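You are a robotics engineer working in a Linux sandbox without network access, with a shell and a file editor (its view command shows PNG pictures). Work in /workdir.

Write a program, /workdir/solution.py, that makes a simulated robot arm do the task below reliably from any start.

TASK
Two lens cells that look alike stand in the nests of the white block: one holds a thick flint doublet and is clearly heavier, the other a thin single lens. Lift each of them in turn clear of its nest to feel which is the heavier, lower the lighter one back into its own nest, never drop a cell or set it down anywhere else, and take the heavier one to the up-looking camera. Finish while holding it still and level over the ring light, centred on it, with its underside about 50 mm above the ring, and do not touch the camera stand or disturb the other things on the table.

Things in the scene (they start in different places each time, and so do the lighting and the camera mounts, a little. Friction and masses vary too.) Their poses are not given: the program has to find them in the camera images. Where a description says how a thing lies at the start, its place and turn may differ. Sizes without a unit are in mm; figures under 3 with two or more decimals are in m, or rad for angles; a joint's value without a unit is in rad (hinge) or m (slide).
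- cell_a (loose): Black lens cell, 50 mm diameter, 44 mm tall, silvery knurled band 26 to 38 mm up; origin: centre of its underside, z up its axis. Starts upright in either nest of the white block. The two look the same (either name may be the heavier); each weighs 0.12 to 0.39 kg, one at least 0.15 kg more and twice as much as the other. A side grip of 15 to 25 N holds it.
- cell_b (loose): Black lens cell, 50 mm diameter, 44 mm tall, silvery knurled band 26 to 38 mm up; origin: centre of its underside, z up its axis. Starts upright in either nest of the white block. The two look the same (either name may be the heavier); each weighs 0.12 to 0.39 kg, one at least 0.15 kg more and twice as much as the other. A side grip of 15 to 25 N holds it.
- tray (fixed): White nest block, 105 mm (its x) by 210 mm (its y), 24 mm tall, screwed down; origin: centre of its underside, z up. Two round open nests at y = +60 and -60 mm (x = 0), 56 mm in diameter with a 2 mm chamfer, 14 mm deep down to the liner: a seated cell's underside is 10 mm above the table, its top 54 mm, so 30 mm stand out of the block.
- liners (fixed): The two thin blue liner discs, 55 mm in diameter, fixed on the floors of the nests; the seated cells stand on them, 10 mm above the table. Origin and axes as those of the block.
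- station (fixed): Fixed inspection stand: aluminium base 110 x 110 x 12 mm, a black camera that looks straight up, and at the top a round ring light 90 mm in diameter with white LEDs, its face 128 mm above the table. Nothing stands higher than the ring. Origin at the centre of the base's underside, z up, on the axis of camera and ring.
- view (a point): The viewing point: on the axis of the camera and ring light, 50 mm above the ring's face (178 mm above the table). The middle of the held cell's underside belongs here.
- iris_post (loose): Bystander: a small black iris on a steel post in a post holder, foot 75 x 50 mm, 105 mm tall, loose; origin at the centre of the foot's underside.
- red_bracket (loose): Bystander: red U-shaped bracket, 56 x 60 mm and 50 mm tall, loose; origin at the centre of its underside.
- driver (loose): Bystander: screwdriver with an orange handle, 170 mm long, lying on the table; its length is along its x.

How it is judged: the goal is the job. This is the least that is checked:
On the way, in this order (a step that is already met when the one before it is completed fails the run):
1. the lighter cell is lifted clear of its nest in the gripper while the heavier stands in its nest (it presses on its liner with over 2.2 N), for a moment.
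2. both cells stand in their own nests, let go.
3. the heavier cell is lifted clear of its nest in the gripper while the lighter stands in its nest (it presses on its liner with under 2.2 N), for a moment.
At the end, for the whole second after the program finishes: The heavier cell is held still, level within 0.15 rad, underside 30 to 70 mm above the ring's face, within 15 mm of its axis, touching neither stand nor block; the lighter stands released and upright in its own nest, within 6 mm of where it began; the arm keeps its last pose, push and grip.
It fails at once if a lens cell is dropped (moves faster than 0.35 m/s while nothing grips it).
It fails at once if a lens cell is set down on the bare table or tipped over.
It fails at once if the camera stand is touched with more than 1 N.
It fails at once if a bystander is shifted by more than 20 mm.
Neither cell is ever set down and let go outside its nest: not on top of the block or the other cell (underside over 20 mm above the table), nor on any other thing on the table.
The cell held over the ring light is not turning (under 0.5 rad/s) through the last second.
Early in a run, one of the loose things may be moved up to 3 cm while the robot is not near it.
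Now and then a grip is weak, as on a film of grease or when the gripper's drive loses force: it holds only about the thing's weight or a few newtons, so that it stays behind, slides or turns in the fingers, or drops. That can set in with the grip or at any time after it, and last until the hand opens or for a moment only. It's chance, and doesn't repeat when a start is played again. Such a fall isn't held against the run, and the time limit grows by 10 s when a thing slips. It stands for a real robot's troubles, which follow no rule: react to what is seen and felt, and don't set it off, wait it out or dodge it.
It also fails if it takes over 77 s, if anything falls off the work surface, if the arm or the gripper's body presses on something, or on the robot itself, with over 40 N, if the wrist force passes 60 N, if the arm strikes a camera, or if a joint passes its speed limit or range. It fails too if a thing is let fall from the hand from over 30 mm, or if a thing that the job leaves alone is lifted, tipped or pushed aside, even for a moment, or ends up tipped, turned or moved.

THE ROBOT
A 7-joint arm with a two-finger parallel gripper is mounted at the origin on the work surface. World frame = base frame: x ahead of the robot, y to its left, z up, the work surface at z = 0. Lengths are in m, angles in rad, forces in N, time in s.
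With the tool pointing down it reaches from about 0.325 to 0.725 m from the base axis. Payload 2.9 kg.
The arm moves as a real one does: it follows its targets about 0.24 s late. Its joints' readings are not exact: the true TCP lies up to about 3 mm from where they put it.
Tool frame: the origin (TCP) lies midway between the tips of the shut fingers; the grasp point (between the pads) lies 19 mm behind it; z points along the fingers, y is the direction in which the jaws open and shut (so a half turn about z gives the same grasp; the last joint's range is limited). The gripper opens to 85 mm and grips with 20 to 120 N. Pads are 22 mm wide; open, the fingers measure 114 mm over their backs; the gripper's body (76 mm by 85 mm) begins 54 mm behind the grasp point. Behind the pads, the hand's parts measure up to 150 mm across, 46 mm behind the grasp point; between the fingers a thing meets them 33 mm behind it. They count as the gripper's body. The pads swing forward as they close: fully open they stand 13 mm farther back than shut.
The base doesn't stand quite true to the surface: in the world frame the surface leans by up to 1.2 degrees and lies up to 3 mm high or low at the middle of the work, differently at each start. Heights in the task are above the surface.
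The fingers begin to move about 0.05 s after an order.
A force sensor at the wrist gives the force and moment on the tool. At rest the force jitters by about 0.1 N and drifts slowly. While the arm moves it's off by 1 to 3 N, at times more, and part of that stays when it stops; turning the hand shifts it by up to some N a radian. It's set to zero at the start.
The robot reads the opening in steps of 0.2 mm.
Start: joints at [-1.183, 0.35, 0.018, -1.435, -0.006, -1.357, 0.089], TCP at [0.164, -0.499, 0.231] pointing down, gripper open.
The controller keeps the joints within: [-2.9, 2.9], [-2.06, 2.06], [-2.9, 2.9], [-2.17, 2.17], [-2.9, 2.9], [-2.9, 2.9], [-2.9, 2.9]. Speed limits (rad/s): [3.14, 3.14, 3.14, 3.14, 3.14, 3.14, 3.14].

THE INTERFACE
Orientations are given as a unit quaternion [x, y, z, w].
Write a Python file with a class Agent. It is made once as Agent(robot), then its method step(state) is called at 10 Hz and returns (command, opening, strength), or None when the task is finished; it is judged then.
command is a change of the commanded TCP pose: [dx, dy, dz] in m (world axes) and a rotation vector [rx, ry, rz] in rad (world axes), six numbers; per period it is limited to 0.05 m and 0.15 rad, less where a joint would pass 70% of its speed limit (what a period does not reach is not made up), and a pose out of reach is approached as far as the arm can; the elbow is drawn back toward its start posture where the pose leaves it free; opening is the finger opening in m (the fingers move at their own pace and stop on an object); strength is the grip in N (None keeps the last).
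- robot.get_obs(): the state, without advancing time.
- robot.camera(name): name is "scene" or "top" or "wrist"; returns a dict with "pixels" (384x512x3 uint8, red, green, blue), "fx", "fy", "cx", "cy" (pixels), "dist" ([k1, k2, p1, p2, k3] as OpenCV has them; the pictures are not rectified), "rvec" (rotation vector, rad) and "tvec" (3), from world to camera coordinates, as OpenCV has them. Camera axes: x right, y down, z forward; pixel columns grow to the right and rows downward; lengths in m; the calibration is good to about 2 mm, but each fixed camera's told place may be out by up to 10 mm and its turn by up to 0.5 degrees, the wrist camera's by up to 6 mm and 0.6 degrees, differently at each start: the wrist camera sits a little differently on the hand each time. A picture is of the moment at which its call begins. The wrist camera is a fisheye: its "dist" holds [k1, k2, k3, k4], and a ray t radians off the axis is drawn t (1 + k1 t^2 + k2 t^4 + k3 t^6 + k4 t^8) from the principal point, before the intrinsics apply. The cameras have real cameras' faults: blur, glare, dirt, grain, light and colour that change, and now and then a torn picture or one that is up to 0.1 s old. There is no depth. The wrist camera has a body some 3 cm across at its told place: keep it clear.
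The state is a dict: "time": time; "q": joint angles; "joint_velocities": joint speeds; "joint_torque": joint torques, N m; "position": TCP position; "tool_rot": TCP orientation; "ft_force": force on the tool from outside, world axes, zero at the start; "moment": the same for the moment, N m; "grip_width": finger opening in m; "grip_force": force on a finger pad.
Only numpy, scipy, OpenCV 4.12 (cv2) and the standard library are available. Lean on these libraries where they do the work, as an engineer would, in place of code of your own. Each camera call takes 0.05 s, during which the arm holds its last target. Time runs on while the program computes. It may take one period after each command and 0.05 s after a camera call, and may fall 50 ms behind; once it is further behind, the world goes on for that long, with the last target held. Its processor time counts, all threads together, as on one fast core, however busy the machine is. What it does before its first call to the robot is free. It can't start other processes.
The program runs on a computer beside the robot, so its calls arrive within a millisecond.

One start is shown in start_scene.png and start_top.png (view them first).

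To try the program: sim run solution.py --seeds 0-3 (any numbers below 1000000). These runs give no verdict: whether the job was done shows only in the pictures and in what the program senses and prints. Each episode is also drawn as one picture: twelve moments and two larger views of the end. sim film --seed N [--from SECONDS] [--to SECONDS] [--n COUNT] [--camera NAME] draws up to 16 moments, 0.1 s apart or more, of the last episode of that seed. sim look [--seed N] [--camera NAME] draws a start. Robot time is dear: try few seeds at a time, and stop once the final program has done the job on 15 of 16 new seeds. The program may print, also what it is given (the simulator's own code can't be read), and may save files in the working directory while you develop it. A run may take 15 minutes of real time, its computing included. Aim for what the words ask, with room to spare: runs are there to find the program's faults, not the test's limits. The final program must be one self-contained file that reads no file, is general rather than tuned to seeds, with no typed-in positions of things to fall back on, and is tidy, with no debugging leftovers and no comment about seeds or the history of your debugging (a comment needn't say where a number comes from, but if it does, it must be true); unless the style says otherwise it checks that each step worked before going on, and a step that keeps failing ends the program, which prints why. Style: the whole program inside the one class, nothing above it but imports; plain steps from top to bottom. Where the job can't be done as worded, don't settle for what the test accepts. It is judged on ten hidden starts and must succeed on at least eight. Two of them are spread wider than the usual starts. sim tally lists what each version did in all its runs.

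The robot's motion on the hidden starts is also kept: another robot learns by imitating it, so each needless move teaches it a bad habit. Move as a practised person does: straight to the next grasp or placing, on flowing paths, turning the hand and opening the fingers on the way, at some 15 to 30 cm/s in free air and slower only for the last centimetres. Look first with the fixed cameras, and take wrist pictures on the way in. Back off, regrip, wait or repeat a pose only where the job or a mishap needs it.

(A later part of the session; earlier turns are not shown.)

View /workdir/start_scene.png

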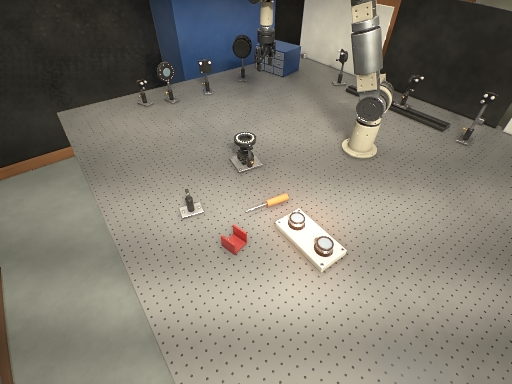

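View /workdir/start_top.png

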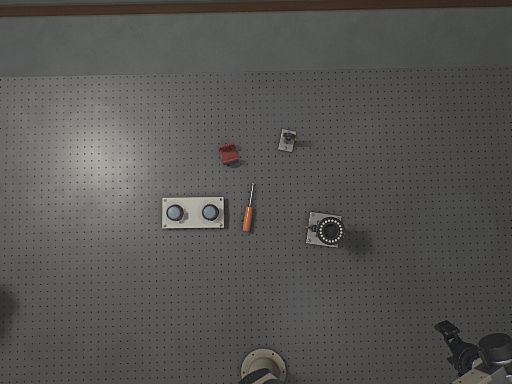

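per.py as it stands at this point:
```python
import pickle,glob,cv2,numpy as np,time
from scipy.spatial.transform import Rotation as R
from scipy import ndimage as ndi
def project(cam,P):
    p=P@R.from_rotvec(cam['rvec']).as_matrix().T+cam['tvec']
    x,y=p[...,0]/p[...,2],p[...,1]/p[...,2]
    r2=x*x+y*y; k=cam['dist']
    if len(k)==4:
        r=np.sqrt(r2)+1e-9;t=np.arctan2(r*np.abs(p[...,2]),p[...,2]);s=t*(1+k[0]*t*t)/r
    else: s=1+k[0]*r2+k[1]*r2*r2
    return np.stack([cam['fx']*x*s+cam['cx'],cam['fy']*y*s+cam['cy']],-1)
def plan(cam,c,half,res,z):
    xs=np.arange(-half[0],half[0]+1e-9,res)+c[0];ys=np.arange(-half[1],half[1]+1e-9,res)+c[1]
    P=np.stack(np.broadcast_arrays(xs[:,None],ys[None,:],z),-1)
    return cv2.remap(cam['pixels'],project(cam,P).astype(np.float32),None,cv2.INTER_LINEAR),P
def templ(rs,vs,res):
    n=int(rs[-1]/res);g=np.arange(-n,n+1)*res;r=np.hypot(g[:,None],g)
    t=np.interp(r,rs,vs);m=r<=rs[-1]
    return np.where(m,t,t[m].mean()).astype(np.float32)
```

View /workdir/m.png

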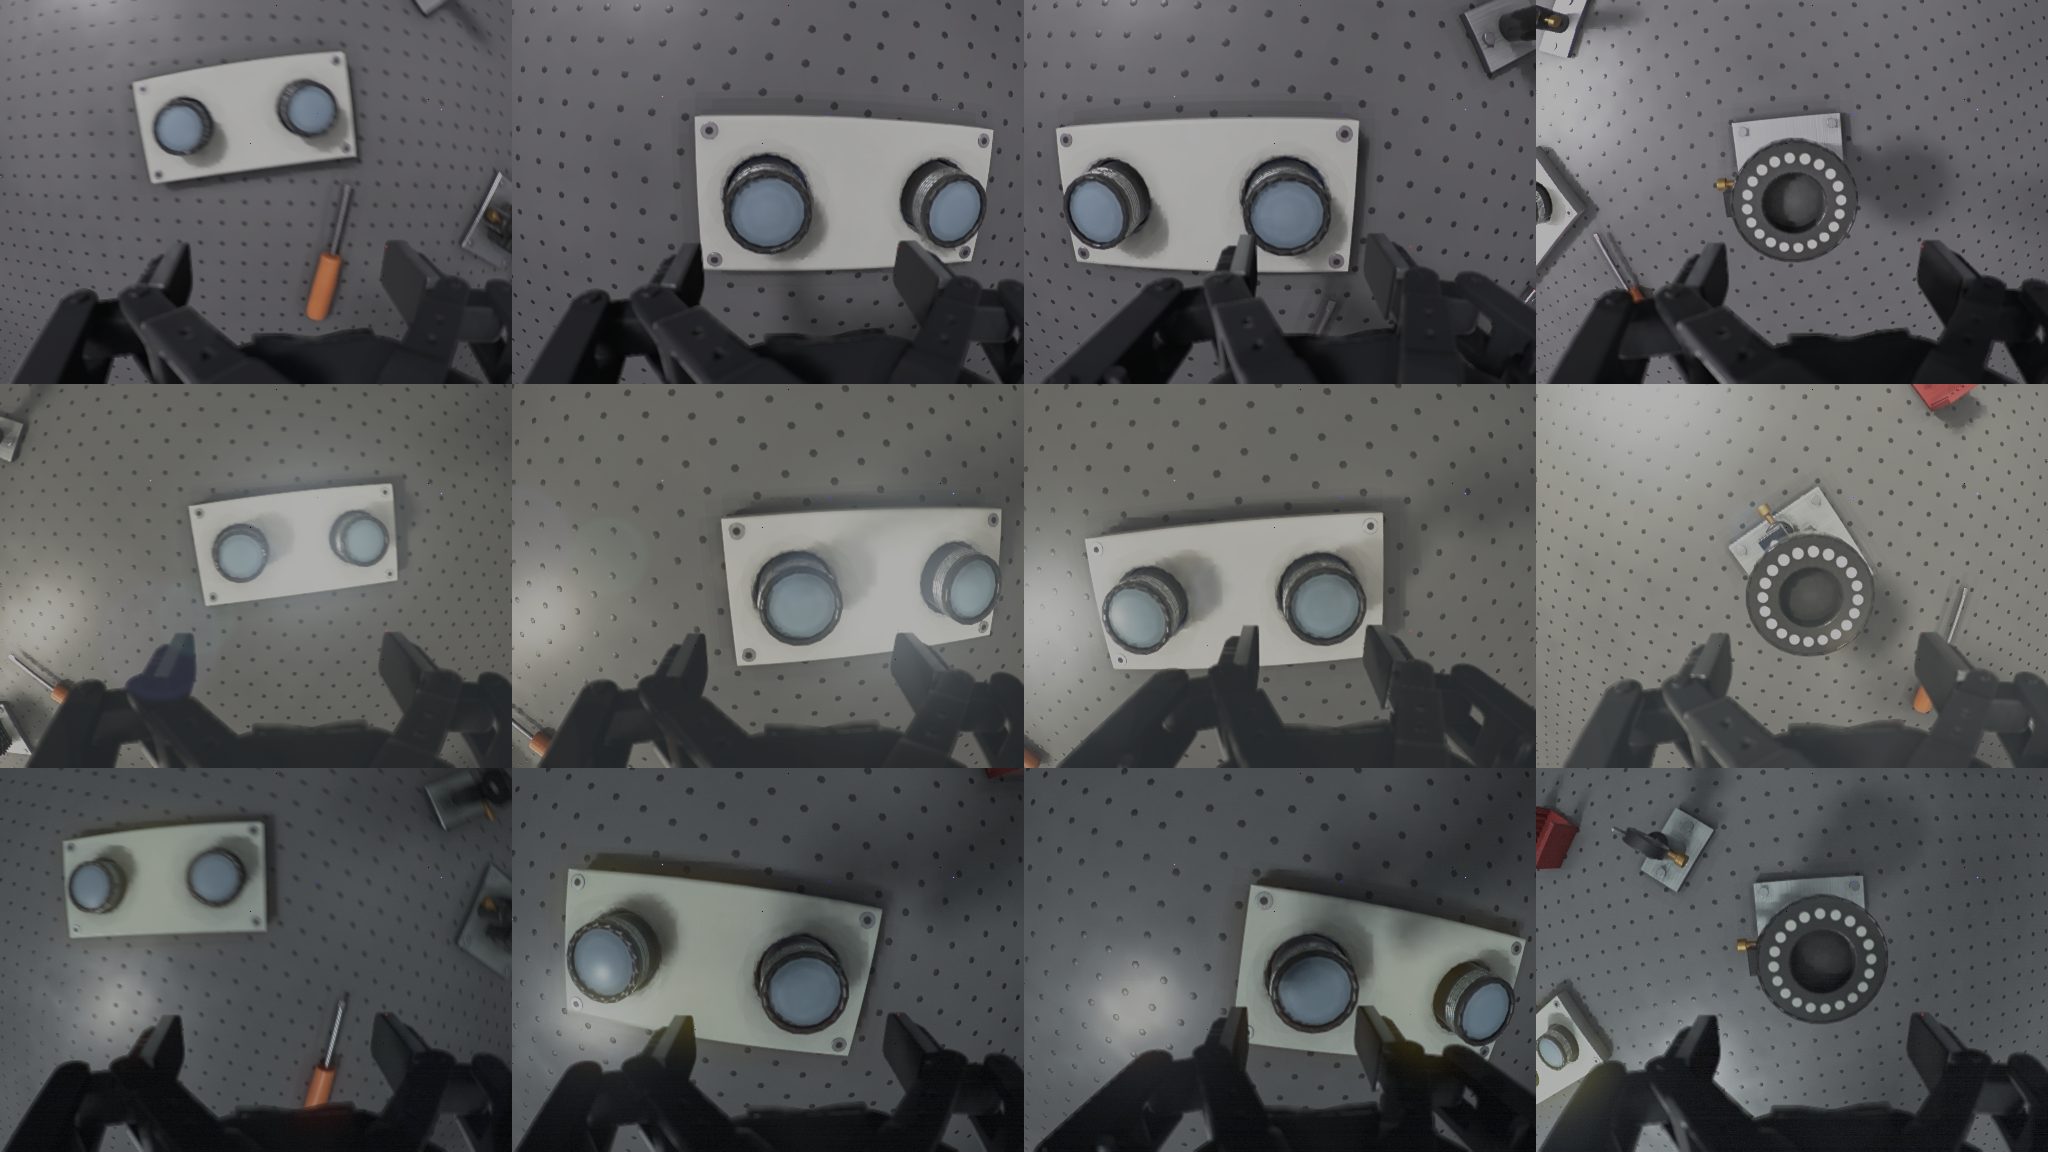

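```bash
cd /workdir; cat > v.py <<'E'
from per import *
np.set_printoptions(precision=4,suppress=True,linewidth=200)
rows=[]
for f in sorted(glob.glob('d/e_*')):
    log,pics=pickle.load(open(f,'rb'))
    w=[p for p in pics if p['name']=='wrist']
    m=np.mean([x['pixels'] for x in w[:15]],0)
    m=(m/m[220:300,150:450].max())**.6*255
    m=cv2.resize(np.clip(m,0,255).astype(np.uint8)[220:320,140:450],None,fx=6,fy=6,interpolation=cv2.INTER_CUBIC)
    c=w[0];st=c['st'];Rt=R.from_quat(st['tool_rot'])
    for s in [-1,1]:
        for a,b in [((.011,.0425,-.013),(.011,.050,-.013)),((.011,.0425,-.013),(-.011,.0425,-.013)),((.011,.0425,-.013),(.011,.0425,-.05)),((-.011,.0425,-.013),(-.011,.0425,-.05)),((.011,.05,-.013),(.011,.05,-.05))]:
            uv=project(c,Rt.apply(np.array([a,b])*[1,s,1])+st['position'])
            uv=((uv-[140,220]+.5)*6).astype(int)
            cv2.line(m,tuple(map(int,uv[0])),tuple(map(int,uv[1])),(255,0,0),1)
    rows.append(m)
    o=[]
    for c in w[::6]:
        st=c['st'];Rt=R.from_quat(st['tool_rot']);Rc=R.from_rotvec(c['rvec']);C=-Rc.inv().apply(c['tvec'])
        o.append(np.r_[Rt.inv().apply(C-st['position'])*1000,(Rt.inv()*Rc.inv()).as_rotvec(),np.abs(st['joint_velocities']).max()])
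    print(np.array(o))
cv2.imwrite('m.png',np.vstack(rows)[:,:,::-1])
E
python3 v.py
```

View /workdir/m.png

```text
[[  66.5117  -13.8447 -142.7769   -0.2104   -0.2097    1.5596    0.0043]
 [  66.5098  -13.8494 -142.7763   -0.2104   -0.2097    1.5596    0.1968]
 [  66.5099  -13.8484 -142.7793   -0.2104   -0.2097    1.5596    0.3275]
 [  66.5087  -13.8462 -142.7764   -0.2104   -0.2097    1.5596    0.3894]
 [  66.51    -13.8435 -142.7769   -0.2104   -0.2097    1.5596    0.3163]
 [  66.5109  -13.8471 -142.7802   -0.2104   -0.2097    1.5596    0.2113]
 [  66.5106  -13.8436 -142.7827   -0.2104   -0.2097    1.5596    0.2206]
 [  66.5086  -13.8474 -142.7775   -0.2104   -0.2097    1.5596    0.0055]
 [  66.5092  -13.845  -142.7756   -0.2104   -0.2097    1.5596    0.1929]
 [  66.5127  -13.8474 -142.7762   -0.2104   -0.2097    1.5596    0.2551]
 [  66.5086  -13.8468 -142.7763   -0.2104   -0.2097    1.5596    0.1357]
 [  66.5106  -13.8501 -142.7763   -0.2104   -0.2097    1.5596    0.2073]
 [  66.5095  -13.8478 -142.7781   -0.2104   -0.2097    1.5596    0.161 ]]
[[  66.5115  -13.8407 -142.78     -0.2104   -0.2097    1.5597    0.0064]
 [  66.5131  -13.841  -142.7762   -0.2104   -0.2097    1.5596    0.0633]
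 [  66.5118  -13.8422 -142.7757   -0.2104   -0.2097    1.5597    0.1471]
 [  66.5129  -13.8445 -142.7728   -0.2104   -0.2097    1.5596    0.1754]
 [  66.5125  -13.8415 -142.7756   -0.2104   -0.2097    1.5596    0.1434]
 [  66.5109  -13.8431 -142.775    -0.2104   -0.2097    1.5596    0.0756]
 [  66.5121  -13.845  -142.7755   -0.2104   -0.2097    1.5596    0.2285]
 [  66.5118  -13.8436 -142.7738   -0.2104   -0.2097    1.5596    0.0028]
 [  66.5112  -13.8436 -142.7781   -0.2104   -0.2097    1.5596    0.2069]
 [  66.5104  -13.8421 -142.7731   -0.2104   -0.2097    1.5596    0.2627]
 [  66.5107  -13.843  -142.7761   -0.2104   -0.2097    1.5596    0.3173]
 [  66.5122  -13.846  -142.7738   -0.2104   -0.2097    1.5596    0.4915]
 [  66.5109  -13.8481 -142.7751   -0.2104   -0.2097    1.5596    0.2985]]
[[  66.5099  -13.8414 -142.7805   -0.2104   -0.2097    1.5597    0.0051]
 [  66.5102  -13.8478 -142.7747   -0.2104   -0.2097    1.5596    0.2264]
 [  66.5103  -13.8463 -142.7755   -0.2104   -0.2097    1.5596    0.3464]
 [  66.5101  -13.8449 -142.7791   -0.2104   -0.2097    1.5596    0.4498]
 [  66.5098  -13.8453 -142.7748   -0.2104   -0.2097    1.5596    0.3363]
 [  66.5105  -13.8437 -142.7789   -0.2104   -0.2097    1.5596    0.2326]
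 [  66.5071  -13.8473 -142.7755   -0.2104   -0.2097    1.5596    0.2244]
 [  66.508   -13.8477 -142.7757   -0.2104   -0.2097    1.5596    0.0043]
 [  66.5086  -13.8432 -142.7775   -0.2104   -0.2097    1.5596    0.2038]
 [  66.5086  -13.8461 -142.777    -0.2104   -0.2097    1.5596    0.255 ]
 [  66.5092  -13.844  -142.7761   -0.2104   -0.2097    1.5596    0.1794]
 [  66.5113  -13.8465 -142.7793   -0.2104   -0.2097    1.5596    0.346 ]
 [  66.5097  -13.8477 -142.773    -0.2104   -0.2097    1.5596    0.2129]]
```

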